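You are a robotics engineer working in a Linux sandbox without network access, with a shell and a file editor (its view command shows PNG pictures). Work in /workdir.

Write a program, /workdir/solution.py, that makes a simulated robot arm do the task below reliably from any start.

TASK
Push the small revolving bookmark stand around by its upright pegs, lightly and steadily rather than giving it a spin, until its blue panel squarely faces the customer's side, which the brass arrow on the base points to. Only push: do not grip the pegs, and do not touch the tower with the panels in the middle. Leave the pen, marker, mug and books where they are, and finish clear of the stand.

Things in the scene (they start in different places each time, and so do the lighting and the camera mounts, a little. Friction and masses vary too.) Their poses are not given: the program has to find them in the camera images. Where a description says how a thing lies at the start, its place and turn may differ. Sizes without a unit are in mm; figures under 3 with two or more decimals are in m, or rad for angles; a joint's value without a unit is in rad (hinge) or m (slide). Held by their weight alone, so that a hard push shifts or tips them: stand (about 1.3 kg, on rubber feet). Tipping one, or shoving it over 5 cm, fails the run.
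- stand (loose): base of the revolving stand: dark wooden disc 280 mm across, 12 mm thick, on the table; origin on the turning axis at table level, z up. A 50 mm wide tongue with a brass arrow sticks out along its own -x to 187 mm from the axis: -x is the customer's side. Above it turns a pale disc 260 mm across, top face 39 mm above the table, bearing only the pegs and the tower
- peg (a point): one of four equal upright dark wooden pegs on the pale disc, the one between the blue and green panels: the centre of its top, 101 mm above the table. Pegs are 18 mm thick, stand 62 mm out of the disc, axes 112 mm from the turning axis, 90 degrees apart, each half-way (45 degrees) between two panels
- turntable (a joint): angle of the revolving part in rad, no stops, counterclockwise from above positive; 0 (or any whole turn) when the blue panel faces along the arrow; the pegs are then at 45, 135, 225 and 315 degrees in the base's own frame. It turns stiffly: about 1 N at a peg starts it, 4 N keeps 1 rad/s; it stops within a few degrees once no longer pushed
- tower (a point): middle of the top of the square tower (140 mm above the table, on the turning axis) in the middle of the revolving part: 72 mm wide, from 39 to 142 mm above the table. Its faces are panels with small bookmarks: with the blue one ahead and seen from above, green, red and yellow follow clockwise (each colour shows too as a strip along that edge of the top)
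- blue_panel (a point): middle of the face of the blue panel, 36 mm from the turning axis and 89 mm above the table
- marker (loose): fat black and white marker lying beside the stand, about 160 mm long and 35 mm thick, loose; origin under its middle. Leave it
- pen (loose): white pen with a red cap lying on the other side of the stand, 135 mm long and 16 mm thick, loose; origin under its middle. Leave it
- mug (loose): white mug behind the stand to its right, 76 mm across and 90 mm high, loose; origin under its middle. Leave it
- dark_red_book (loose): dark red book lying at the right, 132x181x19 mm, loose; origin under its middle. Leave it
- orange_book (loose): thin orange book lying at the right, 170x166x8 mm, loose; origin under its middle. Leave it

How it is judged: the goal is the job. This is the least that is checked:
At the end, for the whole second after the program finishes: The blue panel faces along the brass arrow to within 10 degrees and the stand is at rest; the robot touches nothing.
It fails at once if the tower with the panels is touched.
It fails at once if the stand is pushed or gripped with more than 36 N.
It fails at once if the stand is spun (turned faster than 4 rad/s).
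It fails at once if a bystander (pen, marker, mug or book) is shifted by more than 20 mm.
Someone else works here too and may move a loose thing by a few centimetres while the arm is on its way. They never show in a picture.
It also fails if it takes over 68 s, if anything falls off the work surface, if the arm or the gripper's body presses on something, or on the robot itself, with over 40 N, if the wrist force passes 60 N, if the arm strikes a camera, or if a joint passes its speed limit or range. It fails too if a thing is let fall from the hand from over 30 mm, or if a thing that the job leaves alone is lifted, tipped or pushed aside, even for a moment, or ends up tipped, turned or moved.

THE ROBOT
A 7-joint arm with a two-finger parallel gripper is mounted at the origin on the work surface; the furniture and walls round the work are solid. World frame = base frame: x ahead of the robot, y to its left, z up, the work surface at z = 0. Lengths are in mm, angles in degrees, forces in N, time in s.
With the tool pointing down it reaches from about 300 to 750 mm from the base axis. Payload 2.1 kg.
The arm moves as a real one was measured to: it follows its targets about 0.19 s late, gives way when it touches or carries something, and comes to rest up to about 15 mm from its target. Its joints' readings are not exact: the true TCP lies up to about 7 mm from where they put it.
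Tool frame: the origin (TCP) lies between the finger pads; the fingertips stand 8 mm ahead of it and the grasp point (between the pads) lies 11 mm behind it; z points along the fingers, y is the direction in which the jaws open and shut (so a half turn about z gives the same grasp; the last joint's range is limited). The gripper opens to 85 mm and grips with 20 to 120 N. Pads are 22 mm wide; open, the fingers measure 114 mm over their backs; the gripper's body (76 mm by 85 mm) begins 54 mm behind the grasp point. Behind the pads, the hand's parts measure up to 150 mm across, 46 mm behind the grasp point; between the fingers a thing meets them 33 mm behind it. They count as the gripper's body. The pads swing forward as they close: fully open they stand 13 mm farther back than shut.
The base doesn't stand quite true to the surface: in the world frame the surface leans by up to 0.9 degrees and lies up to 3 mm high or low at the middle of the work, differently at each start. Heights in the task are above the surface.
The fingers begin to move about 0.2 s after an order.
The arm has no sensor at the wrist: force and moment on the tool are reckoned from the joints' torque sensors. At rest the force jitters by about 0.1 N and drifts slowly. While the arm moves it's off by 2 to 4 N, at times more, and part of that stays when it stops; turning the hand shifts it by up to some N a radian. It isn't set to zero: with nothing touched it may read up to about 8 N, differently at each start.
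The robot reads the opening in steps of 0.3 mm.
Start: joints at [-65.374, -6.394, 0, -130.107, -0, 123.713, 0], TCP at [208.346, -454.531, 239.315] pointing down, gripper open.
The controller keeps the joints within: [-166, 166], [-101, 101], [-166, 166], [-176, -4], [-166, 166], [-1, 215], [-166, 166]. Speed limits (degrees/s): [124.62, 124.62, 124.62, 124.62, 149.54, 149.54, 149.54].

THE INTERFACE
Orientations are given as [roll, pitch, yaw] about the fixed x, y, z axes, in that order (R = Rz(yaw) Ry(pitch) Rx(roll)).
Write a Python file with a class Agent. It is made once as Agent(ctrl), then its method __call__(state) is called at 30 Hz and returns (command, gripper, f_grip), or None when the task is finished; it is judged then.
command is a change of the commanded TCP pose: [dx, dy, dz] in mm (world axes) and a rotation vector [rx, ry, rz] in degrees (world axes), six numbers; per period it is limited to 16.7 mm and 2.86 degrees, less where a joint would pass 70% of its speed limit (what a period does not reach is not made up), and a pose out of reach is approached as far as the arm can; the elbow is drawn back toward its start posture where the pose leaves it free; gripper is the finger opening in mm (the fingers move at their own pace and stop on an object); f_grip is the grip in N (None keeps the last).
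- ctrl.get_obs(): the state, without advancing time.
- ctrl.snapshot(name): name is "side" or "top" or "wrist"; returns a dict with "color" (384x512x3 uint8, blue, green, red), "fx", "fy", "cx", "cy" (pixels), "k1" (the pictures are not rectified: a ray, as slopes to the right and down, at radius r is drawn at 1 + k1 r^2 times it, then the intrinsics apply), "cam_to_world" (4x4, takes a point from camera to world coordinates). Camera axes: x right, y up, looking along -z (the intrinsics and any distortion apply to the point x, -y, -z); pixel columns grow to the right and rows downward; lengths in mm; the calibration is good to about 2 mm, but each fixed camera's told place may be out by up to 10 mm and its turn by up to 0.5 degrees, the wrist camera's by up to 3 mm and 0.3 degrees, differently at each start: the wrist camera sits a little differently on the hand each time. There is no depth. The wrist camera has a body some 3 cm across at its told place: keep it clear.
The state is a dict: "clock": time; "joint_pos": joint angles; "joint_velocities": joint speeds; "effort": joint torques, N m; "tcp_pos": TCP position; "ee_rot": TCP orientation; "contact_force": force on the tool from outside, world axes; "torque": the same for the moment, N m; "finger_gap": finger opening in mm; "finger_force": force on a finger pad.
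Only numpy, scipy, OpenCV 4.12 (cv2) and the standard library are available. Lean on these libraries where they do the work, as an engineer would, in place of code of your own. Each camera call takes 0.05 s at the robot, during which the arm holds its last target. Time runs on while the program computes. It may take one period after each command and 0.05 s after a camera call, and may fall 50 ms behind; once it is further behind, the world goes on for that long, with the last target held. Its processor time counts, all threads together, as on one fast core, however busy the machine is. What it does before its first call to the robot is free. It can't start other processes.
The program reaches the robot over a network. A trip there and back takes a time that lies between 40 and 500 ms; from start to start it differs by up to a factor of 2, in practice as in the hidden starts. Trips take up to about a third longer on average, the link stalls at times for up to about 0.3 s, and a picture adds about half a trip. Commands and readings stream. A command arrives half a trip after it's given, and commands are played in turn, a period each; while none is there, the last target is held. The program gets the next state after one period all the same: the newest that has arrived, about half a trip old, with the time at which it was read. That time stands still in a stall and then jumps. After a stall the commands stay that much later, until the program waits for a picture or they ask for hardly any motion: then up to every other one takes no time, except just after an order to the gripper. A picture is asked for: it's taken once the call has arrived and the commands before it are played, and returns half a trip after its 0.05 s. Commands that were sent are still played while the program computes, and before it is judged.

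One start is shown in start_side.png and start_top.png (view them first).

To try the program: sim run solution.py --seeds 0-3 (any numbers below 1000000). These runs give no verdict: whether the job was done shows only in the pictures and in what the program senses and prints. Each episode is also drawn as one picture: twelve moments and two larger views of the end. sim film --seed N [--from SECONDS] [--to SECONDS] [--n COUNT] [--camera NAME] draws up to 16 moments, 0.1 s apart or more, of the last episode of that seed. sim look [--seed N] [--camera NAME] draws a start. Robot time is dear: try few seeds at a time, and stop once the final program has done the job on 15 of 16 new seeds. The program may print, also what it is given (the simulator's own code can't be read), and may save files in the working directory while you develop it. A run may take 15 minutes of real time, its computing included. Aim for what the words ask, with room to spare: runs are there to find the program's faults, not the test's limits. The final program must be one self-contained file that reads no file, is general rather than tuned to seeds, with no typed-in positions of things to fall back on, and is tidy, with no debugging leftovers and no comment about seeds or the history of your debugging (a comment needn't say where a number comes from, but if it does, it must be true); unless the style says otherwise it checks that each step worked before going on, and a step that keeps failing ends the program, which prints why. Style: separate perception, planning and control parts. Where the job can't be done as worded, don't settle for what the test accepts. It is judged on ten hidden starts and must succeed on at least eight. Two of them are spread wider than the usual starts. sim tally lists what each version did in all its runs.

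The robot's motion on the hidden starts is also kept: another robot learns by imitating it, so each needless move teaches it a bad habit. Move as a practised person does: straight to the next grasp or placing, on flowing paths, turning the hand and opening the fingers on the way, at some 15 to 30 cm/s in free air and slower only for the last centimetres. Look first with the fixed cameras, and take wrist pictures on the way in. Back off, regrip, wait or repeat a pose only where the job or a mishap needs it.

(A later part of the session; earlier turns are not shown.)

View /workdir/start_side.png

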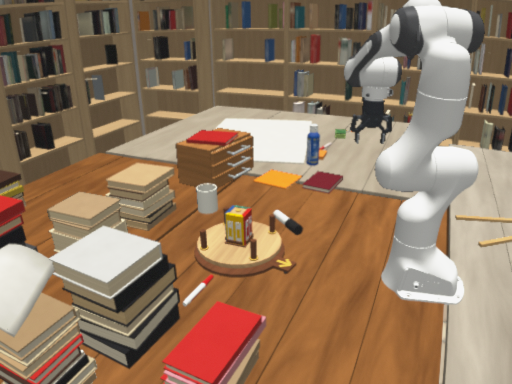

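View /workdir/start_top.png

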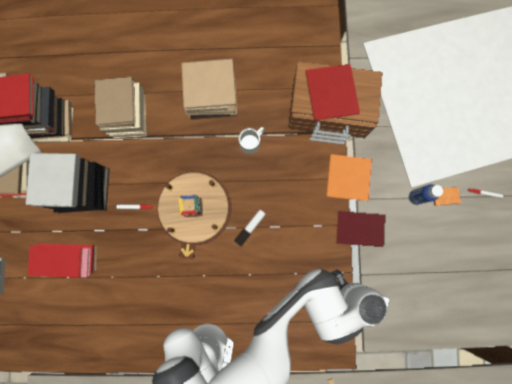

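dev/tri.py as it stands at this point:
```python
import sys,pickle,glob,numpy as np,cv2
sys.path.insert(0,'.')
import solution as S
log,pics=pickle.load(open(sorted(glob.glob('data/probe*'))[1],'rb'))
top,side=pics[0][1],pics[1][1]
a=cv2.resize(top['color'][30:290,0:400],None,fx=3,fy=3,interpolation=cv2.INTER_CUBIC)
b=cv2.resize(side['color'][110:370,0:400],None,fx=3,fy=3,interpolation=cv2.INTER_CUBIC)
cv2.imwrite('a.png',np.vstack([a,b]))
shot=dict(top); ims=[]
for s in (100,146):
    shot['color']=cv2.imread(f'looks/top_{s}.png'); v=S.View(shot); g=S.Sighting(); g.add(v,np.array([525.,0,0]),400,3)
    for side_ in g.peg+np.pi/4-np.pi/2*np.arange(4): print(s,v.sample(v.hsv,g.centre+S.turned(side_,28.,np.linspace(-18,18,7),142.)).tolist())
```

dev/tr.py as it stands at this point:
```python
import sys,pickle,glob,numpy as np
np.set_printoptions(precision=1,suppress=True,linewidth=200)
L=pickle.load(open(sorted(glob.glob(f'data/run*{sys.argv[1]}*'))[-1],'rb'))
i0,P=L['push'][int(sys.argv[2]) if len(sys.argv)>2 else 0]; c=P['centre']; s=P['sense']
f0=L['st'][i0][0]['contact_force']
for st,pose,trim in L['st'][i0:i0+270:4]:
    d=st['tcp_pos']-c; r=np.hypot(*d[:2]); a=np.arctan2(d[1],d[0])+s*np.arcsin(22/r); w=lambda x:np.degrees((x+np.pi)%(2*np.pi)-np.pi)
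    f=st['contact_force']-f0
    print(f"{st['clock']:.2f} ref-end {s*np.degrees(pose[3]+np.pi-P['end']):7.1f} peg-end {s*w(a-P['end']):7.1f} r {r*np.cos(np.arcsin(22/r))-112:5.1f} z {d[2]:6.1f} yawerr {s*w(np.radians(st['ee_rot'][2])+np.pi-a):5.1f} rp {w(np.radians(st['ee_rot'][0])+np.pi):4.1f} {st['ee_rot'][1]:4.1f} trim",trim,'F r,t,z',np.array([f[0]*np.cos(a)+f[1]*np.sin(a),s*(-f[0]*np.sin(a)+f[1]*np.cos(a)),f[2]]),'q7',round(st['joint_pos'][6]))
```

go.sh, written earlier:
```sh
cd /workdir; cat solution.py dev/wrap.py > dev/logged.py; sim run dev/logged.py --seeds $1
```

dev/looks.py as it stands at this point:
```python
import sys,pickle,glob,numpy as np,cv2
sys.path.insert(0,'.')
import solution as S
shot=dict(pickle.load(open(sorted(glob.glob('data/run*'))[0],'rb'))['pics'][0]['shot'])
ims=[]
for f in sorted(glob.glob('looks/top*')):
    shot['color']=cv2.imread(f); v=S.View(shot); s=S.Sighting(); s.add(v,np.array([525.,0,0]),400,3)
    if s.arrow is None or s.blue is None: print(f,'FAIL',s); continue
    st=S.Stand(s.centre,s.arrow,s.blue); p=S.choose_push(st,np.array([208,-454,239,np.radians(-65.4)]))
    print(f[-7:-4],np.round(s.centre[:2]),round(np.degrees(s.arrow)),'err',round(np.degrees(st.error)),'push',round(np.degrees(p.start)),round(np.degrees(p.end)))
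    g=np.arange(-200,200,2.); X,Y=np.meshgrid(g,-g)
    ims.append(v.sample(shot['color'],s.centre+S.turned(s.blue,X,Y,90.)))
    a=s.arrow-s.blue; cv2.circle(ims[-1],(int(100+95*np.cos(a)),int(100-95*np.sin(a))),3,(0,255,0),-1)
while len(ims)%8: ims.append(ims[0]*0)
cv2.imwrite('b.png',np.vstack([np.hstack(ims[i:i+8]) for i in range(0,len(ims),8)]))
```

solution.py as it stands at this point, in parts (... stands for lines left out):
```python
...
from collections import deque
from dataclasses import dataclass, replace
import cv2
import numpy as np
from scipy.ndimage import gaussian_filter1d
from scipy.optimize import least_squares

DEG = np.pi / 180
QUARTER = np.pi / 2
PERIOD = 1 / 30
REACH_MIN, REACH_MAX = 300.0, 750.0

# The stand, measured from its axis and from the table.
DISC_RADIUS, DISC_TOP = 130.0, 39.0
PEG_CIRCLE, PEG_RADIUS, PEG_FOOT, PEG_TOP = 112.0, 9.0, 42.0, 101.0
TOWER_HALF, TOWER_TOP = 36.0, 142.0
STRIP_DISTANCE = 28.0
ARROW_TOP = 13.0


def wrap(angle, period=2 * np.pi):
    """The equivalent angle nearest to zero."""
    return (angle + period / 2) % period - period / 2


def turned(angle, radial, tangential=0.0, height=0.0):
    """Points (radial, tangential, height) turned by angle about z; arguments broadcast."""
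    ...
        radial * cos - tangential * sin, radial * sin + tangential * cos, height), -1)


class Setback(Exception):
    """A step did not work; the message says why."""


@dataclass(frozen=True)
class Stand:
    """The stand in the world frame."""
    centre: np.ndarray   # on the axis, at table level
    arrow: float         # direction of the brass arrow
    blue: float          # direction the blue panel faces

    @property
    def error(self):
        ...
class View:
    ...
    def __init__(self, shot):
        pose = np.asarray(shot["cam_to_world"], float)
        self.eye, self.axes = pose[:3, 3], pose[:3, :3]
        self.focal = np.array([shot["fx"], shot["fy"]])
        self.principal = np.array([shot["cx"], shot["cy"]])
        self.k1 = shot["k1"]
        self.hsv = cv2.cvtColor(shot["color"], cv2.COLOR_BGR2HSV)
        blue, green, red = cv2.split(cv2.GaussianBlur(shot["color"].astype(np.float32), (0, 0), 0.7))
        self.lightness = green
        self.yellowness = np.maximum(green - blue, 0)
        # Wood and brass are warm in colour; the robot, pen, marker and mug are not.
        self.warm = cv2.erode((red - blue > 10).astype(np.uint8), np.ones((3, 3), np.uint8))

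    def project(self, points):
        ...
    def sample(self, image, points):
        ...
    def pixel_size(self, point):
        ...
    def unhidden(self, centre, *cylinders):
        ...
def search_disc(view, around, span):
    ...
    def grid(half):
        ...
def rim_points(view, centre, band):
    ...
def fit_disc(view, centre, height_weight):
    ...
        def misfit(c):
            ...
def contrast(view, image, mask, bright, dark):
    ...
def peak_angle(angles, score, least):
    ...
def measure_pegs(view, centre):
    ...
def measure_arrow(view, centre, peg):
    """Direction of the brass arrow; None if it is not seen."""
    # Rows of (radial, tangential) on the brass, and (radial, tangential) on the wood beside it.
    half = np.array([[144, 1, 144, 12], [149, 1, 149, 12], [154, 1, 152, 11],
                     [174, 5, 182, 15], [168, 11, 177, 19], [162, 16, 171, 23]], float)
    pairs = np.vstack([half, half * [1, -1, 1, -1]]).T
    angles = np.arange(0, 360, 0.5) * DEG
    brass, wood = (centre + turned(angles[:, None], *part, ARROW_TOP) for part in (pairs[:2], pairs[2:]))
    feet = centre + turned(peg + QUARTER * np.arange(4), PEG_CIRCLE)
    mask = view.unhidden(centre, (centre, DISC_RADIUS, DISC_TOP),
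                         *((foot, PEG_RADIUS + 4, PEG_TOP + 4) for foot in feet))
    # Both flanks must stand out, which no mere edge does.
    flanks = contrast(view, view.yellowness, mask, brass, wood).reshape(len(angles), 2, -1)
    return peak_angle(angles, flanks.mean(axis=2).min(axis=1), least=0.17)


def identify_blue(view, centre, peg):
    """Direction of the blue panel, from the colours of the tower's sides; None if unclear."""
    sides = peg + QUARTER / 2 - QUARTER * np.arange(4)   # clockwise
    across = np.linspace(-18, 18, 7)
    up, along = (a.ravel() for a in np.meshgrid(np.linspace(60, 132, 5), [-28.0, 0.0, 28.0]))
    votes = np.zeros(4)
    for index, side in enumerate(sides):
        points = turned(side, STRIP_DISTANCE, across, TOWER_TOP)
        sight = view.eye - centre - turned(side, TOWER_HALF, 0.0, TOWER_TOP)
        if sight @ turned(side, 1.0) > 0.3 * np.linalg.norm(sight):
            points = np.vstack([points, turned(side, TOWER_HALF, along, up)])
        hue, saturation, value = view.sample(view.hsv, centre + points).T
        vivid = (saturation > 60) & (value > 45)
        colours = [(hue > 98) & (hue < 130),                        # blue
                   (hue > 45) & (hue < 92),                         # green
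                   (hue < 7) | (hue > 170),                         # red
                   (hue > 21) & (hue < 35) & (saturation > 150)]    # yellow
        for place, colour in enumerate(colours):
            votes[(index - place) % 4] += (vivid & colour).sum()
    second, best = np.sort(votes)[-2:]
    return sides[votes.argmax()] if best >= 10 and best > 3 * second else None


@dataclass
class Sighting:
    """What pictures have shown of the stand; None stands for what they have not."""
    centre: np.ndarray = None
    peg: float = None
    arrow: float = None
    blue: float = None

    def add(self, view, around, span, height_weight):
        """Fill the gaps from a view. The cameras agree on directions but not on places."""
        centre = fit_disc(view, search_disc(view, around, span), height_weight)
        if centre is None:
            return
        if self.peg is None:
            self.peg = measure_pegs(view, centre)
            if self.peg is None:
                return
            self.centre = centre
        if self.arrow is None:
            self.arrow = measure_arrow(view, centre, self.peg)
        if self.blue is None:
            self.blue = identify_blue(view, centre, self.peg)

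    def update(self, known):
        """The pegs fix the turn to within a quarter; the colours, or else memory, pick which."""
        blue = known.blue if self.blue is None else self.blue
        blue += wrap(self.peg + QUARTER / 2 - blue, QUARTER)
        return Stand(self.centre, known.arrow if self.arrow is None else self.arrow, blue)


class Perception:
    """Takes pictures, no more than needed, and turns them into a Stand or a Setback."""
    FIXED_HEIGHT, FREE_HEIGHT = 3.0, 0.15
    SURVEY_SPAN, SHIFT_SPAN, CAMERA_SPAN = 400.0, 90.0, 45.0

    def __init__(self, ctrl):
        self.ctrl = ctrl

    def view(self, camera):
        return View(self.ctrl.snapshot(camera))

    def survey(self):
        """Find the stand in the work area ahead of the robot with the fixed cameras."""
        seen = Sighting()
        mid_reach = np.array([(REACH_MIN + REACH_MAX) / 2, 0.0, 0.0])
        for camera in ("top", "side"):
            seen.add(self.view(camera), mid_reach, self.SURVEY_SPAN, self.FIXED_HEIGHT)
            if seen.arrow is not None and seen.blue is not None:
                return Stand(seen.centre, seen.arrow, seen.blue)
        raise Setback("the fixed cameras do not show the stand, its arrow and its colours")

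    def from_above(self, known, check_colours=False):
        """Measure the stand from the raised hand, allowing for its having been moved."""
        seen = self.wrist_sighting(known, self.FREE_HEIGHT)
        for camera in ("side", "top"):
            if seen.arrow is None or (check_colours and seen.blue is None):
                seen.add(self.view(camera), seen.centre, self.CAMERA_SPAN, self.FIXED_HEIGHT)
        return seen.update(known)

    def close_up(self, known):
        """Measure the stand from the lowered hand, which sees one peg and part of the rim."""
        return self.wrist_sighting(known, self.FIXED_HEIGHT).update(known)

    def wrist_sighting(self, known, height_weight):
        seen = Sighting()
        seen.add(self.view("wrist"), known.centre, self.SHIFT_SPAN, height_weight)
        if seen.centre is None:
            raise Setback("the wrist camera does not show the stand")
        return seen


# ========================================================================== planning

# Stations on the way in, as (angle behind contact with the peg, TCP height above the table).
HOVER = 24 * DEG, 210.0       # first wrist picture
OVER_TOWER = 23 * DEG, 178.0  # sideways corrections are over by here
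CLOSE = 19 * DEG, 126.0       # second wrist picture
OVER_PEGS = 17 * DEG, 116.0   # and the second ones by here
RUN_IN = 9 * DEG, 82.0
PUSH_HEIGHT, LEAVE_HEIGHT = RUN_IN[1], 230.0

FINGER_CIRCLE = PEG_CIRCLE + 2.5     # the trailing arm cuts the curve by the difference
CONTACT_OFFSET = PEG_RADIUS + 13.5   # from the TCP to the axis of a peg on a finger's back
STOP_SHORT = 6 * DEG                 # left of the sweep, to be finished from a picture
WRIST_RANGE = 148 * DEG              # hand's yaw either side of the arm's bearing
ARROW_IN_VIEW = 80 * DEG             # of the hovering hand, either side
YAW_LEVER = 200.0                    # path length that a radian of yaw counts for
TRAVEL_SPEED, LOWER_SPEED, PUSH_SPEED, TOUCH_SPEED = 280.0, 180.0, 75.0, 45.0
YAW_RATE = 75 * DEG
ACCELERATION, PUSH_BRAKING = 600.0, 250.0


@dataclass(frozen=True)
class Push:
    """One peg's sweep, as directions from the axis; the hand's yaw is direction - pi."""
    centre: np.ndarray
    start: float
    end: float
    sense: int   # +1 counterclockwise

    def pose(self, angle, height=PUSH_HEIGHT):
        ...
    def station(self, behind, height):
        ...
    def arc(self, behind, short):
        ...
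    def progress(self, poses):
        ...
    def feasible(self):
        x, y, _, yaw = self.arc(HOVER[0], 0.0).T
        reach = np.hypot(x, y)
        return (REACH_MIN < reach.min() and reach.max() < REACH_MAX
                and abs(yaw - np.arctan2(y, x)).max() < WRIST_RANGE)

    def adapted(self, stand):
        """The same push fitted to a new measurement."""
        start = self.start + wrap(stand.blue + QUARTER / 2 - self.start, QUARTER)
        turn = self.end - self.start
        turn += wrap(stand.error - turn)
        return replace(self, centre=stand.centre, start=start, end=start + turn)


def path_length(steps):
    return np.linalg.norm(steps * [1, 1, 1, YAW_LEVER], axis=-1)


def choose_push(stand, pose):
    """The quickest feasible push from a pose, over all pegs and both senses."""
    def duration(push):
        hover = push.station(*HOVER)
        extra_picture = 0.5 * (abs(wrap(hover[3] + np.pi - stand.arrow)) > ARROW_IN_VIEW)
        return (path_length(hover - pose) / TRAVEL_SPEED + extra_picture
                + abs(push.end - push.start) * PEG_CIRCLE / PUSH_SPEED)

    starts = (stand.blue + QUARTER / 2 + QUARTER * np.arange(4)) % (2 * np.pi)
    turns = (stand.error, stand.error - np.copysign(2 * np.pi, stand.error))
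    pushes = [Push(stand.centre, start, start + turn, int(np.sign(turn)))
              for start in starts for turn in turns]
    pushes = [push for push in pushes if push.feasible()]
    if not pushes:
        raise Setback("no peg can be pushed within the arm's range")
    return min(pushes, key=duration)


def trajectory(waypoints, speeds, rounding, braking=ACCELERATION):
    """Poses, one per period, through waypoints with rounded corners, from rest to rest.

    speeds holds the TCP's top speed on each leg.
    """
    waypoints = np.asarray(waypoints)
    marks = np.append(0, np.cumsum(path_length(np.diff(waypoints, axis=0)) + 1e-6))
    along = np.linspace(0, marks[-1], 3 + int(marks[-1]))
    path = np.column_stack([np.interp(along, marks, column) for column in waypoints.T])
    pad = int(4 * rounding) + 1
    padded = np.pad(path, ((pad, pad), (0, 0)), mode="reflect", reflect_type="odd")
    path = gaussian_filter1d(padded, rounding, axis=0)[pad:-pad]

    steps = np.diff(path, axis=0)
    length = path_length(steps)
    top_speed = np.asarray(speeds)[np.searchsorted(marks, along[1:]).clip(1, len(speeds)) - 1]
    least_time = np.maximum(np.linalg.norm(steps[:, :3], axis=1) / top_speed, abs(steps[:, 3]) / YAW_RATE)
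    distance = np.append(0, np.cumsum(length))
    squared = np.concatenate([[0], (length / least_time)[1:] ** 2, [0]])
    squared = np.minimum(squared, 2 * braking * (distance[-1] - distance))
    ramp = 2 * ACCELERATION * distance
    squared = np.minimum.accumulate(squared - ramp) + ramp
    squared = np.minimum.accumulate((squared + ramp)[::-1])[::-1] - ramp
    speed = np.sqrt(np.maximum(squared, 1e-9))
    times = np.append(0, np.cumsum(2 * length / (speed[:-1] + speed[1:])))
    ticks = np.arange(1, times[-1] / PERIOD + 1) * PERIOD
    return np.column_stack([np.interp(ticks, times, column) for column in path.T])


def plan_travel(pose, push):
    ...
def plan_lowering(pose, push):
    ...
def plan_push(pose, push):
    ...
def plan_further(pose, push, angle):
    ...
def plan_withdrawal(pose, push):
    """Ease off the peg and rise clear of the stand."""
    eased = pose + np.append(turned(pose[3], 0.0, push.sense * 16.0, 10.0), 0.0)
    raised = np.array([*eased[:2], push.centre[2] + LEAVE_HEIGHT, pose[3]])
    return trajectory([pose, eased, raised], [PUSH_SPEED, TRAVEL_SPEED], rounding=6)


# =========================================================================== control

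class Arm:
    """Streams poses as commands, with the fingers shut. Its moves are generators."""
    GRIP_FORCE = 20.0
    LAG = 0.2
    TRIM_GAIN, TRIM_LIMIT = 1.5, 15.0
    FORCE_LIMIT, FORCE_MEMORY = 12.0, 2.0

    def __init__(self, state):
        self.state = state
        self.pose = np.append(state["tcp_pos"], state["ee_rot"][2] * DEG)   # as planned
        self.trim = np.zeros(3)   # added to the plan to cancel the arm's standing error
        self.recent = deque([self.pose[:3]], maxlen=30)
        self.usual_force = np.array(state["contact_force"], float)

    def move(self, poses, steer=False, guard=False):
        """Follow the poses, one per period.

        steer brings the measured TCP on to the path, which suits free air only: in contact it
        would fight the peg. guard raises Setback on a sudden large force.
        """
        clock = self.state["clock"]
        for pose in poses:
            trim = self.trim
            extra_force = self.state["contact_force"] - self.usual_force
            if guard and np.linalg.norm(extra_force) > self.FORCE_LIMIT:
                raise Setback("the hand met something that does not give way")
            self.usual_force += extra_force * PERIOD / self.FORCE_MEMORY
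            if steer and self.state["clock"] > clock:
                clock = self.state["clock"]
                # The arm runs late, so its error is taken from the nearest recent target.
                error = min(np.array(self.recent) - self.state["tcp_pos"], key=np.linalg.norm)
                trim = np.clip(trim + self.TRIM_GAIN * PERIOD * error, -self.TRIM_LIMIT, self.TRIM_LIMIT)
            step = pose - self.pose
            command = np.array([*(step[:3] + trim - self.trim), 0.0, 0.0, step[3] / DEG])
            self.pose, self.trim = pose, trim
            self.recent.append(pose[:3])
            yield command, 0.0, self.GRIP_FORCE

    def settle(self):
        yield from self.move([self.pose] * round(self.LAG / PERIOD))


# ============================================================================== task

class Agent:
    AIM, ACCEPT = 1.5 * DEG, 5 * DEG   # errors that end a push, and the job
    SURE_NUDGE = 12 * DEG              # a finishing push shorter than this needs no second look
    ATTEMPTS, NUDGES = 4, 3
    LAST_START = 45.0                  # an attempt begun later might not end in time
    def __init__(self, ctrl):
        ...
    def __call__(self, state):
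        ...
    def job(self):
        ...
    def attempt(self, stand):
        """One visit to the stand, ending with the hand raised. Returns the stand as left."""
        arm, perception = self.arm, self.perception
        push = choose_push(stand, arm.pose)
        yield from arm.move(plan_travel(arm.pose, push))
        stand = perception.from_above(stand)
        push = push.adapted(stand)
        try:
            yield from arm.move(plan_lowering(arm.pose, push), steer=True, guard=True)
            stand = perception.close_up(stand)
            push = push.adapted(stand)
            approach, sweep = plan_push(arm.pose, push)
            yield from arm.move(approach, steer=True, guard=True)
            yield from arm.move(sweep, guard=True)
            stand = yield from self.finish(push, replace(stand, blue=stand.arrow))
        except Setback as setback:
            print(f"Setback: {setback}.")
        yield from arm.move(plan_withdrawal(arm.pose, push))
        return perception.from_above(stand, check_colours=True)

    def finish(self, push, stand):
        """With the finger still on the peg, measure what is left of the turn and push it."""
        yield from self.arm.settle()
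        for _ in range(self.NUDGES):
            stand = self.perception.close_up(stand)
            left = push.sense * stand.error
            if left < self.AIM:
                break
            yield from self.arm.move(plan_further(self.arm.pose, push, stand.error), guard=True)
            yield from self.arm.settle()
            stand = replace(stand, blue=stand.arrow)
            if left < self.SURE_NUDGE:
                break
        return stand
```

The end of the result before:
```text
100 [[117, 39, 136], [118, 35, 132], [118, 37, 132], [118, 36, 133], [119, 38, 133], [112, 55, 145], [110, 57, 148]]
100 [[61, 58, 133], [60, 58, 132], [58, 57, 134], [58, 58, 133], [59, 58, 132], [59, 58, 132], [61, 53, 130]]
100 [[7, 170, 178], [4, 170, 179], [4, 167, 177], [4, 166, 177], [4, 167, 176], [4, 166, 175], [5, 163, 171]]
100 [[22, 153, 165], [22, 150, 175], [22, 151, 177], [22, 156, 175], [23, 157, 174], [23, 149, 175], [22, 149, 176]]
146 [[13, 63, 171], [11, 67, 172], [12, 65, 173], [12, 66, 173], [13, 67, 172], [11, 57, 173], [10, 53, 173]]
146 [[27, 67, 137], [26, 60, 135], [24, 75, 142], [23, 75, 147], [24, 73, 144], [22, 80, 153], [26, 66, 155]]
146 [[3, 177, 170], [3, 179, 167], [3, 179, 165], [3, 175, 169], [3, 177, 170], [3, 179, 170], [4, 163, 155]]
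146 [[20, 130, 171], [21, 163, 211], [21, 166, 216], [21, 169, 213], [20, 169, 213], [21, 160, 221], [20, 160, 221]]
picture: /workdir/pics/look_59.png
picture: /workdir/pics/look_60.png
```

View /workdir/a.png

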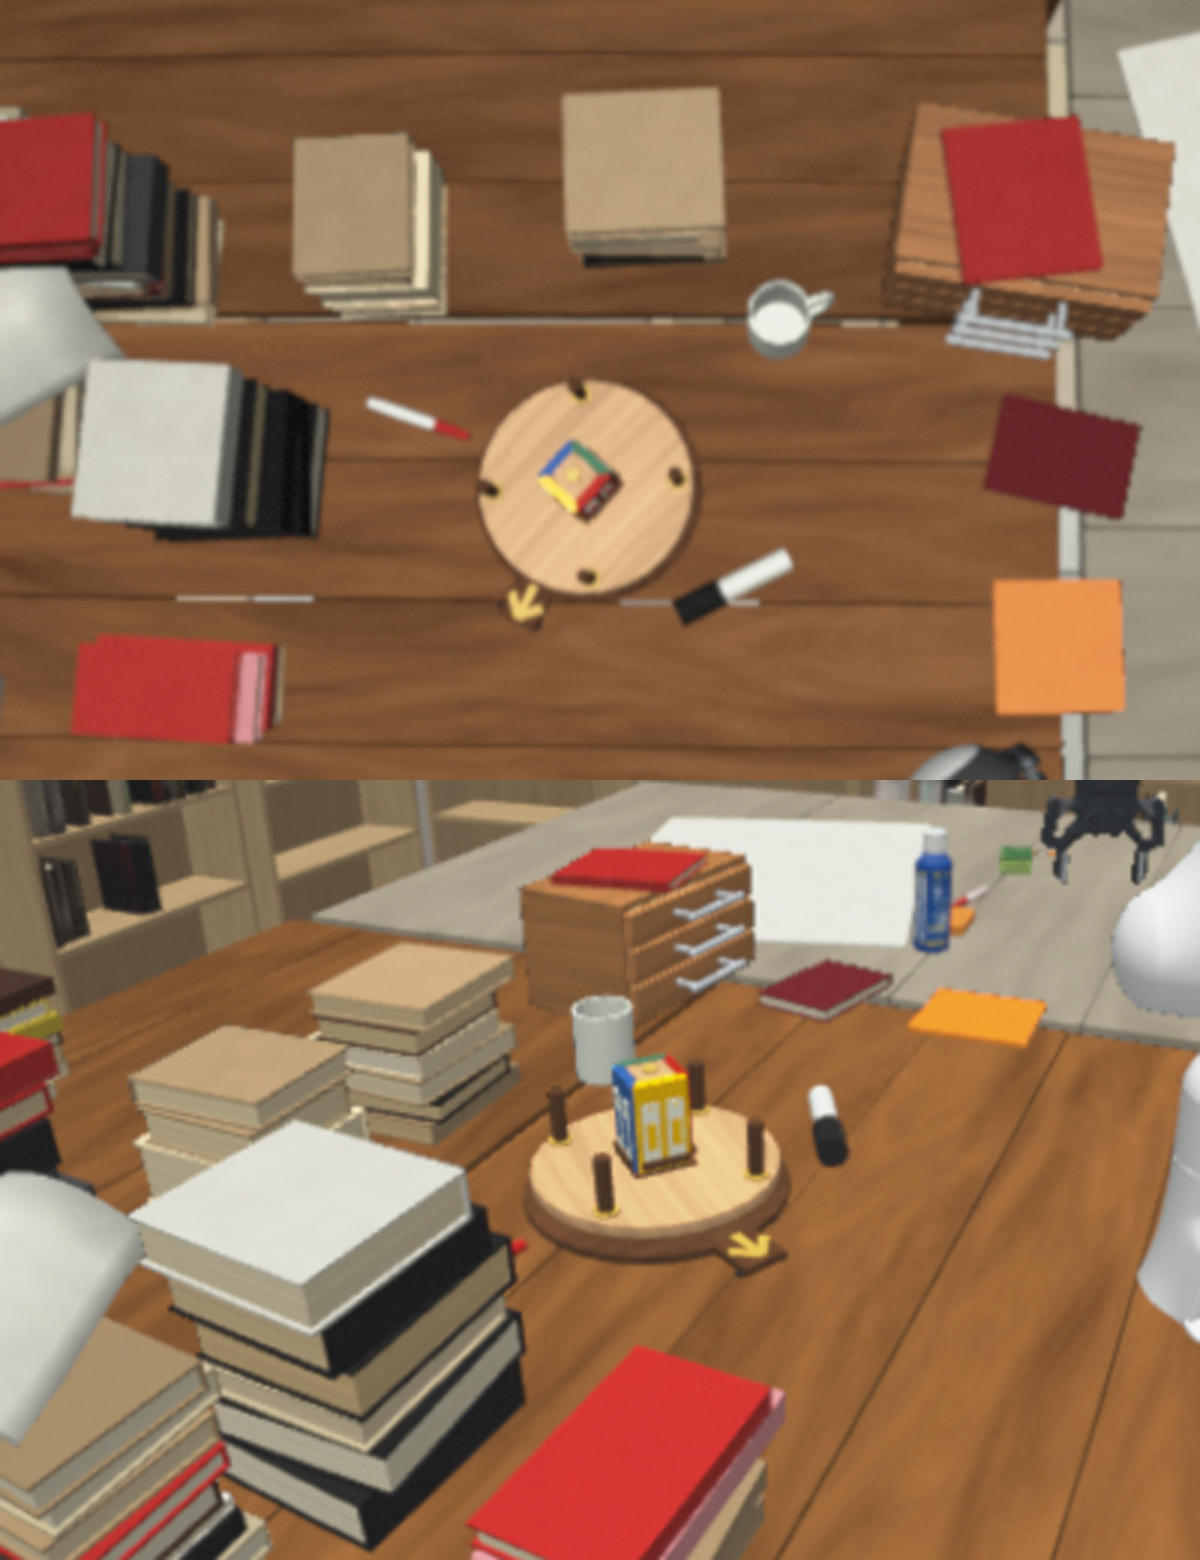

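```bash
cd /workdir; cat >> dev/tri.py <<'E'
from scipy.optimize import least_squares
T,Sd=S.View(top),S.View(side)
def tri(n,t,s):
    t=np.array(t)/3+[0,30]; s=(np.array(s)-[0,780])/3+[0,110]
    r=least_squares(lambda p:np.r_[T.project(p)-t,Sd.project(p)-s].astype(float),[600,200,100.],diff_step=1e-3); print(n,r.x.round(),r.fun.round(1))
tri('grey far-right',(231,365),(293,1122)); tri('grey near-right',(215,525),(466,1168))
tri('grey near-left',(73,515),(300,1287)); tri('grey bottom right',(320,535),(523,1318))
tri('tan near-left',(566,232),(425,1015)); tri('tan near-right',(722,226),(512,955))
tri('tan2 near-right',(411,268),(345,1047)); tri('box',(897,262),(622,905)); tri('red',(237,645),(640,1348))
E
python3 dev/tri.py | tail -9;  python3 -c "
import cv2,numpy as np
cv2.imwrite('a.png',np.vstack([np.hstack([cv2.imread(f'pics/look_{i}.png'),cv2.imread(f'looks/top_{s}.png')]) for i,s in((59,116),(60,143))]))"
```

View /workdir/a.png

```text
grey far-right [675. 403. 225.] [ 1.1  1.5 -1.3 -0.3]
grey near-right [499. 411. 230.] [ 0.9  1.5 -1.2 -0.2]
grey near-left [508. 569. 229.] [ 1.6  2.3 -1.5 -0.4]
grey bottom right [505. 359.  60.] [ 0.1  0.2 -0.1 -0. ]
tan near-left [845.  50. 147.] [ 1.1  1.6 -1.8 -0.4]
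tan near-right [ 852. -129.  153.] [ 0.5  0.9 -1.1 -0.2]
tan2 near-right [794. 219. 189.] [ 0.6  0.8 -0.8 -0.2]
box [ 810. -328.  160.] [ 0.1  0.1 -0.1 -0. ]
red [362. 423. 124.] [ 1.8  3.7 -2.4 -0.3]
```

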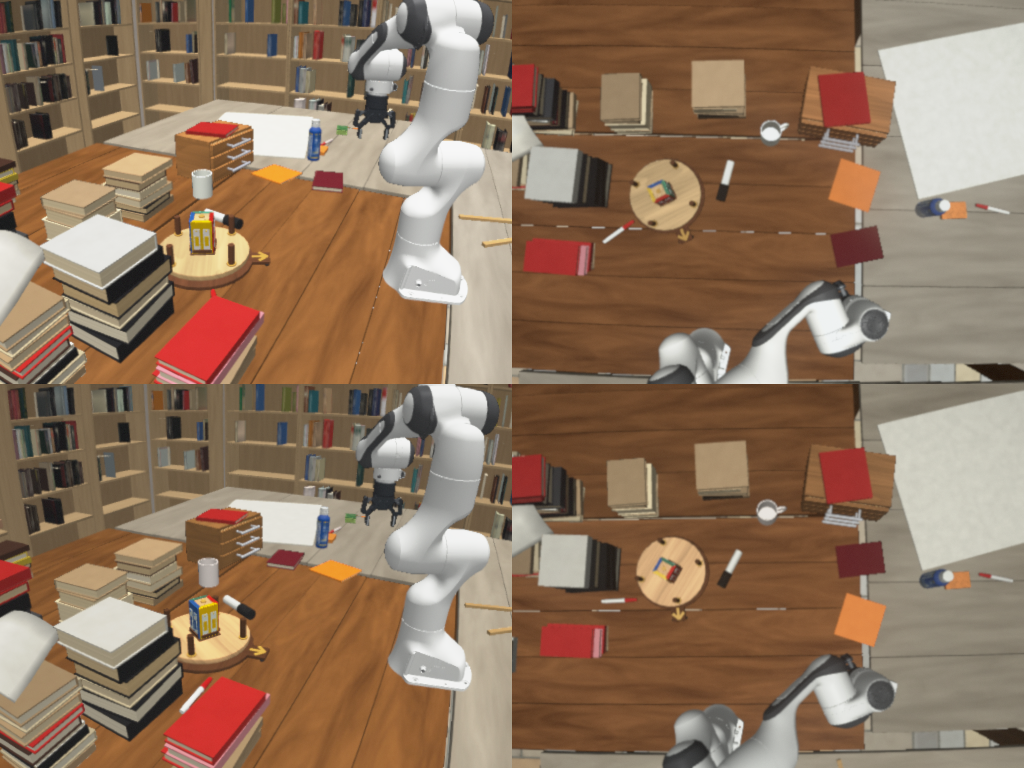

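```bash
cd /workdir; python3 - <<'E'
s=open('solution.py').read()
def rep(a,b):
    global s
    assert s.count(a)==1,(s.count(a),a)
    s=s.replace(a,b)
def between(a,b,new):
    global s
    i=s.index(a); j=s.index(b,i) if b else len(s)
    s=s[:i]+new+s[j:]
rep('''        self.hsv = cv2.cvtColor(shot["color"], cv2.COLOR_BGR2HSV)
''','''        self.chroma = cv2.cvtColor(shot["color"], cv2.COLOR_BGR2Lab)[..., 1:] - np.float32(128)
''')
between("    votes = np.zeros(4)","@dataclass\nclass Sighting",'''    colours = []
    for side in sides:
        points = turned(side, STRIP_DISTANCE, across, TOWER_TOP)
        sight = view.eye - centre - turned(side, TOWER_HALF, 0.0, TOWER_TOP)
        if sight @ turned(side, 1.0) > 0.3 * np.linalg.norm(sight):
            points = np.vstack([points, turned(side, TOWER_HALF, along, up)])
        colours.append(view.sample(view.chroma, centre + points).mean(axis=0))
    # Comparing the sides with their mean cancels the tint of the light.
    colours -= np.mean(colours, axis=0)
    strength = np.linalg.norm(colours)
    match = [np.vdot(np.roll(PANEL_CHROMA, shift, axis=0), colours) for shift in range(4)]
    clear = strength > 20 and max(match) > 0.75 * strength * np.linalg.norm(PANEL_CHROMA)
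    return sides[np.argmax(match)] if clear else None


''')
rep('''ARROW_TOP = 13.0
''','''ARROW_TOP = 13.0
# Blue, green, red and yellow, the panels' clockwise order, as directions in Lab's (a, b) plane.
PANEL_CHROMA = np.array([[0.0, -1.2], [-0.8, -0.1], [1.0, 0.3], [-0.2, 1.0]])
''')
rep("least=0.17","least=0.13")
rep('''        for camera in ("side", "top"):
            if seen.arrow is None or (check_colours and seen.blue is None):
                seen.add(self.view(camera), seen.centre, self.CAMERA_SPAN, self.FIXED_HEIGHT)
        return seen.update(known)
''','''        arrow_in_view = seen.arrow is not None
        for camera in ("side", "top"):
            if seen.arrow is None or (check_colours and seen.blue is None):
                seen.add(self.view(camera), seen.centre, self.CAMERA_SPAN, self.FIXED_HEIGHT)
        stand = seen.update(known)
        if not arrow_in_view and abs(wrap(stand.arrow - known.arrow)) < self.FAR_ARROW_ERROR:
            return replace(stand, arrow=known.arrow)
        return stand
''')
rep('''    FIXED_HEIGHT, FREE_HEIGHT = 3.0, 0.15
    SURVEY_SPAN, SHIFT_SPAN, CAMERA_SPAN = 400.0, 90.0, 45.0
''','''    FIXED_HEIGHT, FREE_HEIGHT = 3.0, 0.15   # weights for fit_disc
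    SURVEY_SPAN = 400.0
    SHIFT_SPAN = 90.0             # the stand may have been moved, and a camera's place is inexact
    CAMERA_SPAN = 45.0            # the latter alone
    FAR_ARROW_ERROR = 3.5 * DEG   # a smaller change, seen from afar, is only noise
''')
rep('''ARROW_IN_VIEW =''','''CAMERA_CIRCLE = FINGER_CIRCLE + 75.0
CAMERA_Y_LIMIT = 325.0               # keeps the wrist camera off the tall furniture on the left
ARROW_IN_VIEW =''')
rep('''    sense: int   # +1 counterclockwise
''','''    sense: int    # +1 counterclockwise
    rest: float   # the part of the turn that is left to a further push
''')
rep('''        return (REACH_MIN < reach.min() and reach.max() < REACH_MAX
                and abs(yaw - np.arctan2(y, x)).max() < WRIST_RANGE)
''','''        camera_y = self.centre[1] - CAMERA_CIRCLE * np.sin(self.arc(CLOSE[0], 0.0)[:, 3])
        return (REACH_MIN < reach.min() and reach.max() < REACH_MAX
                and abs(yaw - np.arctan2(y, x)).max() < WRIST_RANGE
                and camera_y.max() < CAMERA_Y_LIMIT)
''')
rep("turn += wrap(stand.error - turn)","turn += wrap(stand.error - self.rest - turn)")
between("def choose_push","def trajectory",'''def choose_push(stand, pose):
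    """The quickest feasible push from a pose, of half the turn only if none does all of it."""
    def duration(push):
        hover = push.station(*HOVER)
        extra_picture = 0.5 * (abs(wrap(hover[3] + np.pi - stand.arrow)) > ARROW_IN_VIEW)
        return (path_length(hover - pose) / TRAVEL_SPEED + extra_picture
                + abs(push.end - push.start) * PEG_CIRCLE / PUSH_SPEED)

    starts = (stand.blue + QUARTER / 2 + QUARTER * np.arange(4)) % (2 * np.pi)
    short_way = stand.error
    long_way = short_way - np.copysign(2 * np.pi, short_way)
    for turns, rest in (((short_way, long_way), 0.0), ((short_way / 2,), short_way / 2)):
        pushes = [Push(stand.centre, start, start + turn, int(np.sign(turn)), rest)
                  for start in starts for turn in turns]
        pushes = [push for push in pushes if push.feasible()]
        if pushes:
            return min(pushes, key=duration)
    raise Setback("no peg can be pushed within the arm's range")


''')
rep('''            stand = yield from self.finish(push, replace(stand, blue=stand.arrow))
''','''            stand = replace(stand, blue=stand.arrow - push.rest - push.sense * STOP_SHORT)
            if push.rest == 0:
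                stand = yield from self.finish(push, stand)
''')
open('solution.py','w').write(s)
E
cat > dev/col.py <<'E'
import sys,pickle,glob,numpy as np,cv2
sys.path.insert(0,'.')
import solution as S, inspect
src=inspect.getsource(S.identify_blue).replace("    return sides","    OUT.append((round(float(strength)),round(float(max(match)/strength/np.linalg.norm(PANEL_CHROMA)),2),clear))\n    return sides")
S.OUT=[]; exec(src,vars(S))
r={}
for f in sorted(glob.glob('data/run*')):
    for p in pickle.load(open(f,'rb'))['pics']:
        S.OUT.clear(); s=S.Sighting(); s.add(S.View(p['shot']),p['around'],p['span'],p['hw']); r.setdefault(p['name'],[]).extend(x[:2] for x in S.OUT)
shot=dict(pickle.load(open(sorted(glob.glob('data/run*'))[0],'rb'))['pics'][0]['shot'])
for f in sorted(glob.glob('looks/top*')):
    S.OUT.clear(); shot['color']=cv2.imread(f); S.Sighting().add(S.View(shot),np.array([525.,0,0]),400,3); r.setdefault('looks',[]).extend(x[:2] for x in S.OUT)
for k,v in r.items(): print(k,v)
# planner coverage
rng=np.random.default_rng(0); n={}
for i in range(3000):
    st=S.Stand(np.array([rng.uniform(410,640),rng.uniform(-220,200),0]),np.radians(rng.uniform(140,220)),rng.uniform(0,6.283))
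    try:
        p=S.choose_push(st,np.array([208,-454,239,np.radians(-65.4)])); k='half' if p.rest else 'long' if abs(p.end-p.start)>3.1416 else 'ok'
        if k=='long': k+=str(int(abs(p.end-p.start)/S.DEG//20*20))
    except S.Setback: k='none'; print(st.centre.round(),round(st.error/S.DEG))
    n[k]=n.get(k,0)+1
print(n)
E
python3 dev/col.py
```

```text
top [(72, 0.99), (87, 0.99), (28, 0.58), (77, 0.99), (83, 1.0), (77, 0.99), (72, 0.99), (75, 1.0)]
wrist [(2, 0.43), (0, 0.53), (10, 0.76), (3, 0.45), (0, 0.51), (9, 0.63), (4, 0.42), (0, 0.74), (13, 0.61), (30, 0.75), (0, 0.77), (27, 0.64), (20, 0.66), (0, 0.24), (0, 0.31), (16, 0.69), (3, 0.43), (0, 0.65), (25, 0.65), (4, 0.62), (0, 0.58), (0, 0.27), (9, 0.72), (2, 0.35), (0, 0.59), (0, 0.74), (16, 0.64), (3, 0.56), (1, 0.49), (0, 0.72), (9, 0.71), (8, 0.59), (0, 0.38), (0, 0.61), (8, 0.57)]
side [(74, 0.97), (37, 0.82), (93, 0.98), (75, 0.92), (90, 0.98), (73, 0.91), (77, 0.97), (96, 0.98), (63, 0.96), (64, 0.96)]
looks [(53, 0.97), (66, 0.98), (79, 0.99), (69, 1.0), (90, 1.0), (77, 1.0), (65, 0.98), (77, 1.0), (76, 0.99), (71, 0.99), (66, 0.99), (71, 0.99), (75, 0.98), (57, 0.99), (72, 0.99), (73, 0.99), (69, 1.0), (83, 0.99), (72, 1.0), (71, 0.99), (57, 0.97), (57, 0.99), (64, 0.99), (75, 0.99), (80, 1.0), (70, 0.99), (76, 1.0), (68, 0.99), (88, 0.99), (58, 0.98), (58, 0.97), (73, 0.98), (62, 0.99), (71, 1.0), (81, 1.0), (63, 0.99), (62, 0.99), (76, 1.0), (62, 0.98), (69, 1.0), (71, 0.99), (70, 0.99), (59, 0.99), (65, 0.98), (64, 0.99), (62, 0.98), (58, 0.99), (56, 0.98)]
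[413. -17.   0.] 165
[414.  17.   0.] -121
[414. -37.   0.] -179
{'ok': 2864, 'half': 74, 'long180': 59, 'none': 3}
```

```bash
cd /workdir; python3 - <<'E'
s=open('solution.py').read()
def rep(a,b):
    global s
    assert s.count(a)==1,(s.count(a),a)
    s=s.replace(a,b)
rep("strength > 20 and max(match) > 0.75","strength > 30 and max(match) > 0.78")
rep("REACH_MIN, REACH_MAX = 300.0, 750.0","REACH_MIN, REACH_MAX = 290.0, 750.0")
rep('''    SURE_NUDGE = 12 * DEG              # a finishing push shorter than this needs no second look
''','''    SURE_NUDGE = 12 * DEG              # after a longer sweep, a nudge below this needs no new look
    LONGEST_NUDGE = 25 * DEG
''')
rep('''                break
            yield from self.arm.move(plan_further''','''                break
            if left > self.LONGEST_NUDGE:
                raise Setback("the peg did not follow the finger")
            yield from self.arm.move(plan_further''')
rep("if left < self.SURE_NUDGE:","if left < self.SURE_NUDGE < abs(push.end - push.start):")
open('solution.py','w').write(s)
E
python3 dev/tr.py 377_196 | head -52 | cut -c1-150 | awk 'NR<16||NR%2'; sh dev/go.sh 116; sh dev/go.sh 103;  sh dev/go.sh 5-8
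```

```text
3.61 ref-end  -174.3 peg-end  -176.1 r  -2.1 z  161.6 yawerr  -1.6 rp -0.4  0.3 trim [ 5.3 -0.8  1.2] F r,t,z [ 0. -0.  0.] q7 57
4.01 ref-end  -172.9 peg-end  -174.8 r   1.0 z  125.3 yawerr  -0.7 rp -0.8  1.1 trim [ 5.1 -0.8  1.3] F r,t,z [-0.2 -0.6  0.4] q7 56
4.14 ref-end  -169.7 peg-end  -175.1 r   1.3 z  125.5 yawerr  -0.3 rp -0.7  1.0 trim [ 4.8 -1.   1.4] F r,t,z [-0.7 -0.4  1.1] q7 56
4.28 ref-end  -165.3 peg-end  -175.1 r   0.9 z  125.3 yawerr   0.3 rp -0.6  0.9 trim [ 4.4 -1.2  1.5] F r,t,z [-0.6 -1.2  1.6] q7 55
4.41 ref-end  -161.1 peg-end  -173.5 r   0.7 z  120.3 yawerr   0.8 rp -0.5  0.7 trim [ 4.1 -1.2  1.6] F r,t,z [ 0.5 -2.2  1.5] q7 53
4.54 ref-end  -157.8 peg-end  -169.8 r   0.6 z  107.0 yawerr   0.5 rp -0.4  0.6 trim [ 3.8 -0.9  1.5] F r,t,z [-0.1 -1.   1.6] q7 50
4.67 ref-end  -154.8 peg-end  -165.2 r   1.2 z   92.0 yawerr  -0.5 rp -0.5  0.8 trim [ 3.7 -0.8  1.4] F r,t,z [ 0.8 -0.9 -0.3] q7 46
4.81 ref-end  -151.9 peg-end  -160.5 r   1.4 z   82.7 yawerr  -1.1 rp -0.5  1.2 trim [ 3.7 -0.8  1.4] F r,t,z [ 0.8 -1.  -0.4] q7 41
4.94 ref-end  -148.0 peg-end  -157.7 r   0.5 z   80.0 yawerr  -0.5 rp -0.5  1.3 trim [ 3.7 -0.8  1.4] F r,t,z [-0.3 -0.4  0.7] q7 37
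5.08 ref-end  -143.1 peg-end  -155.5 r  -0.2 z   78.9 yawerr   0.4 rp -0.5  1.4 trim [ 3.7 -0.8  1.4] F r,t,z [ 1.1 -2.9  1.4] q7 34
5.21 ref-end  -138.2 peg-end  -153.6 r   0.1 z   78.9 yawerr   1.9 rp -0.4  1.4 trim [ 3.7 -0.8  1.4] F r,t,z [ 2.  -2.3  0.9] q7 30
5.34 ref-end  -133.3 peg-end  -150.1 r   0.3 z   78.8 yawerr   2.7 rp -0.3  1.4 trim [ 3.7 -0.8  1.4] F r,t,z [ 1.9 -3.6  0.6] q7 25
5.47 ref-end  -128.4 peg-end  -145.2 r   0.2 z   78.8 yawerr   2.6 rp -0.2  1.5 trim [ 3.7 -0.8  1.4] F r,t,z [ 1.3 -4.4 -0. ] q7 19
5.61 ref-end  -123.4 peg-end  -140.0 r  -0.0 z   78.7 yawerr   2.2 rp -0.1  1.5 trim [ 3.7 -0.8  1.4] F r,t,z [ 1.1 -4.5 -0.5] q7 13
5.74 ref-end  -118.5 peg-end  -134.8 r  -0.3 z   78.7 yawerr   1.7 rp  0.2  1.5 trim [ 3.7 -0.8  1.4] F r,t,z [ 0.9 -4.4 -0.4] q7 7
6.00 ref-end  -108.7 peg-end  -125.0 r  -0.7 z   78.7 yawerr   1.3 rp  0.6  1.4 trim [ 3.7 -0.8  1.4] F r,t,z [ 0.  -5.  -0.9] q7 -5
6.28 ref-end   -98.9 peg-end  -115.0 r  -1.1 z   78.8 yawerr   1.6 rp  0.8  1.2 trim [ 3.7 -0.8  1.4] F r,t,z [-1.7 -3.6 -2.7] q7 -18
6.54 ref-end   -89.1 peg-end  -106.4 r  -0.4 z   79.6 yawerr   3.0 rp  0.9  0.6 trim [ 3.7 -0.8  1.4] F r,t,z [-2.4 -4.7 -0.5] q7 -30
6.81 ref-end   -79.2 peg-end   -98.3 r   0.8 z   81.8 yawerr   4.7 rp  0.9  0.0 trim [ 3.7 -0.8  1.4] F r,t,z [-1.5 -4.6 -0.4] q7 -42
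7.08 ref-end   -69.4 peg-end   -88.9 r   0.3 z   82.0 yawerr   5.1 rp  0.7 -0.3 trim [ 3.7 -0.8  1.4] F r,t,z [ 0.  -4.7 -2. ] q7 -54
7.34 ref-end   -59.6 peg-end   -78.3 r  -0.8 z   81.8 yawerr   4.5 rp  0.2 -0.4 trim [ 3.7 -0.8  1.4] F r,t,z [-0.6 -6.6 -1.1] q7 -66
7.61 ref-end   -49.7 peg-end   -67.6 r  -1.8 z   81.7 yawerr   3.7 rp -0.2 -0.2 trim [ 3.7 -0.8  1.4] F r,t,z [-1.7 -4.8 -0.7] q7 -78
7.88 ref-end   -39.9 peg-end   -57.2 r  -2.4 z   81.7 yawerr   3.4 rp -0.2  0.2 trim [ 3.7 -0.8  1.4] F r,t,z [-2.9 -4.9 -1.1] q7 -88
8.14 ref-end   -30.1 peg-end   -47.2 r  -2.0 z   82.0 yawerr   3.3 rp -0.1  0.4 trim [ 3.7 -0.8  1.4] F r,t,z [-3.2 -5.3 -0.7] q7 -99
8.41 ref-end   -20.3 peg-end   -37.4 r  -2.5 z   82.1 yawerr   3.2 rp  0.1  0.5 trim [ 3.7 -0.8  1.4] F r,t,z [-4.  -3.7 -0. ] q7 -108
8.68 ref-end   -11.4 peg-end   -27.3 r  -3.5 z   82.2 yawerr   2.9 rp  0.3  0.4 trim [ 3.7 -0.8  1.4] F r,t,z [-4.9 -5.3 -0.1] q7 -118
8.94 ref-end    -6.7 peg-end   -17.3 r  -4.6 z   82.3 yawerr   2.1 rp  0.3  0.2 trim [ 3.7 -0.8  1.4] F r,t,z [-4.8 -4.  -0.3] q7 -126
9.21 ref-end    -6.0 peg-end    -9.8 r  -3.8 z   82.0 yawerr   0.7 rp  0.1  0.1 trim [ 3.7 -0.8  1.4] F r,t,z [-3.3 -3.7 -0.2] q7 -132
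9.73 ref-end    -4.1 peg-end    -6.4 r  -1.0 z   81.5 yawerr  -0.4 rp -0.1  0.2 trim [ 3.7 -0.8  1.4] F r,t,z [-3.  -3.1  0.9] q7 -134
10.00 ref-end    -2.1 peg-end    -5.9 r  -1.0 z   81.5 yawerr  -0.1 rp -0.2  0.2 trim [ 3.7 -0.8  1.4] F r,t,z [-2.4 -3.4 -0. ] q7 -135
10.27 ref-end    -2.1 peg-end    -3.3 r  -1.2 z   81.5 yawerr  -0.2 rp -0.2  0.1 trim [ 3.7 -0.8  1.4] F r,t,z [-2.8 -2.6 -0.8] q7 -137
10.53 ref-end    -2.1 peg-end    -2.5 r  -1.3 z   81.5 yawerr  -0.6 rp -0.2  0.1 trim [ 3.7 -0.8  1.4] F r,t,z [-2.5 -2.9 -0.4] q7 -137
10.79 ref-end    -2.1 peg-end    -4.4 r   3.6 z   82.9 yawerr   1.5 rp -0.3  0.1 trim [ 3.7 -0.8  1.4] F r,t,z [-2.1 -1.6 -0.4] q7 -138
seed 116: ran (20.87 s, 0.14 s of it while the program computed)
  peaks (forces smoothed over 0.04 s; joint_speed as a share of its limit): {'wrist_N': 3.74, 'joint_speed': 0.59}
  printed:
    0.00-0.16 top [546.3 169.4  -0.5] peg 72.3 arrow 205.2 blue 27.3 
    3.53-3.74 wrist [555.4 157.4   2.5] peg 72.8 arrow 205.5 blue None 
    4.54-4.75 wrist [554.  157.9   2.4] peg 73.3 arrow 205.5 blue None 
    push 163.3 end%90 71.5 turn 88.1
    9.38-9.59 wrist [557.3 152.    3.5] peg 63.5 arrow 205.8 blue None 
    9.59-9.79 side [557.3 152.    3.5] peg 63.5 arrow 205.8 blue 108.5 
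    Setback: the blue panel is 97 degrees from the arrow.
    11.82-12.03 wrist [554.7 156.5   1.9] peg 64.3 arrow 205.3 blue None 
    12.83-13.04 wrist [554.1 157.5   1.8] peg 65.1 arrow 205.5 blue None 
    push 155.1 end%90 70.5 turn 95.4
    16.91-17.12 wrist [555.4 156.4   2. ] peg 63.0 arrow 206.1 blue None peg in tool [  1.7  25.3 -18.6]
    19.12-19.32 wrist [557.6 152.1   2.7] peg 71.5 arrow 205.9 blue None 
    19.32-19.52 side [557.6 152.1   2.7] peg 71.5 arrow 205.9 blue 206.5 
    Done: the blue panel is 0.6 degrees from the arrow.
    /workdir/data/run_1799218256_389_183.pkl
seed 116 drawn, picture: /workdir/pics/film_10_116.png
1 run
seed 103: ran (11.22 s, 0.18 s of it while the program computed)
  peaks (forces smoothed over 0.04 s; joint_speed as a share of its limit): {'wrist_N': 3.9, 'joint_speed': 0.31}
  printed:
    0.00-0.15 top [ 439.1 -159.5   -0.7] peg 63.5 arrow 200.8 blue 108.5 
    2.37-2.58 wrist [ 445.2 -185.9   -2.5] peg 63.1 arrow 201.2 blue None 
    3.45-3.66 wrist [ 445.7 -182.9   -2.6] peg 63.4 arrow 201.2 blue None 
    push 153.4 end%90 66.2 turn 92.8
    7.42-7.63 wrist [ 440.9 -177.7   -2.5] peg 62.0 arrow 201.4 blue None peg in tool [  1.7  21.6 -19.3]
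    9.47-9.68 wrist [ 440.2 -181.7   -4.6] peg 66.7 arrow 200.9 blue None 
    9.68-9.88 side [ 440.2 -181.7   -4.6] peg 66.7 arrow 200.9 blue 201.7 
    Done: the blue panel is 0.8 degrees from the arrow.
    /workdir/data/run_1799218279_368_187.pkl
seed 103 drawn, picture: /workdir/pics/film_11_103.png
1 run
seed 5: ran (11.0 s, 0.29 s of it while the program computed)
  peaks (forces smoothed over 0.04 s; joint_speed as a share of its limit): {'wrist_N': 3.52, 'joint_speed': 0.32}
  printed:
    0.00-0.15 top [528.7 -39.7  -0.5] peg 12.8 arrow 167.2 blue 237.8 
    2.49-2.70 wrist [532.  -45.3  -2.4] peg 13.3 arrow 167.7 blue None 
    3.50-3.68 wrist [531.9 -42.5  -2.4] peg 12.8 arrow 167.8 blue None 
    push 192.8 end%90 32.8 turn -70.0
    6.88-7.09 wrist [535.4 -39.1  -2.2] peg 43.3 arrow 168.3 blue None peg in tool [  1.5 -24.9 -18.2]
    9.19-9.40 wrist [536.2 -43.    1. ] peg 31.8 arrow 167.5 blue None 
    9.40-9.60 side [536.2 -43.    1. ] peg 31.8 arrow 167.5 blue 166.8 
    Done: the blue panel is 0.7 degrees from the arrow.
    /workdir/data/run_1799218303_369_193.pkl
seed 6: ran (10.42 s, 0.23 s of it while the program computed)
  peaks (forces smoothed over 0.04 s; joint_speed as a share of its limit): {'wrist_N': 2.82, 'joint_speed': 0.27}
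  printed:
    0.00-0.14 top [581.4 -84.6  -0.4] peg 67.6 arrow 172.9 blue 112.6 
    2.51-2.71 wrist [588.8 -86.1   4.8] peg 67.3 arrow 173.3 blue None 
    3.48-3.68 wrist [588.4 -83.9   4.8] peg 67.4 arrow 173.4 blue None 
    push 247.4 end%90 38.4 turn 61.0
    6.61-6.82 wrist [584.6 -84.5   4.7] peg 33.4 arrow None blue None peg in tool [  4.5  21.5 -18.7]
    8.69-8.89 wrist [585.4 -87.6   1.1] peg 37.6 arrow None blue None 
    8.89-9.07 side [585.4 -87.6   1.1] peg 37.6 arrow 173.2 blue 172.6 
    Done: the blue panel is 0.9 degrees from the arrow.
    /workdir/data/run_1799218303_392_194.pkl
seed 7: ran (13.41 s, 0.19 s of it while the program computed)
  peaks (forces smoothed over 0.04 s; joint_speed as a share of its limit): {'wrist_N': 4.82, 'joint_speed': 0.36}
  printed:
    0.00-0.15 top [504.3 -57.8  -0.4] peg 70.4 arrow 164.4 blue 295.4 
    3.04-3.24 wrist [508.9 -60.4   0.3] peg 69.9 arrow 164.7 blue None 
    4.04-4.24 wrist [508.3 -58.5   0.3] peg 69.4 arrow None blue None 
    push 249.4 end%90 29.7 turn -129.7
    9.03-9.24 wrist [512.1 -58.8   0.5] peg 41.0 arrow 165.1 blue None peg in tool [  6.4 -23.4 -20.2]
    11.37-11.82 wrist [512.5 -62.9   5.3] peg 27.9 arrow 164.3 blue None 
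    11.82-12.07 side [512.5 -62.9   5.3] peg 27.9 arrow 164.3 blue 162.9 
    Done: the blue panel is 1.4 degrees from the arrow.
    /workdir/data/run_1799218305_381_181.pkl
seed 8: ran (12.54 s, 0.16 s of it while the program computed)
  peaks (forces smoothed over 0.04 s; joint_speed as a share of its limit): {'wrist_N': 3.54, 'joint_speed': 0.32}
  printed:
    0.00-0.19 top [581.2  60.1  -0.3] peg 62.0 arrow 196.3 blue 107.0 
    3.32-3.79 wrist [590.8  61.2   0.7] peg 62.4 arrow 196.5 blue None 
    4.59-4.85 wrist [589.6  62.6   0.5] peg 62.5 arrow 196.6 blue None 
    push 152.5 end%90 61.6 turn 89.1
    8.52-8.78 wrist [588.7  66.7   0.7] peg 56.5 arrow 196.9 blue None peg in tool [  2.2  23.5 -18. ]
    10.64-10.92 wrist [589.9  63.   -0.1] peg 62.9 arrow 196.6 blue None 
    10.92-11.18 side [589.9  63.   -0.1] peg 62.9 arrow 196.6 blue 197.9 
    Done: the blue panel is 1.3 degrees from the arrow.
    /workdir/data/run_1799218307_377_166.pkl
seed 5 drawn, picture: /workdir/pics/film_15_5.png
seed 6 drawn, picture: /workdir/pics/film_15_6.png
seed 7 drawn, picture: /workdir/pics/film_15_7.png
seed 8 drawn, picture: /workdir/pics/film_15_8.png
4 run
```

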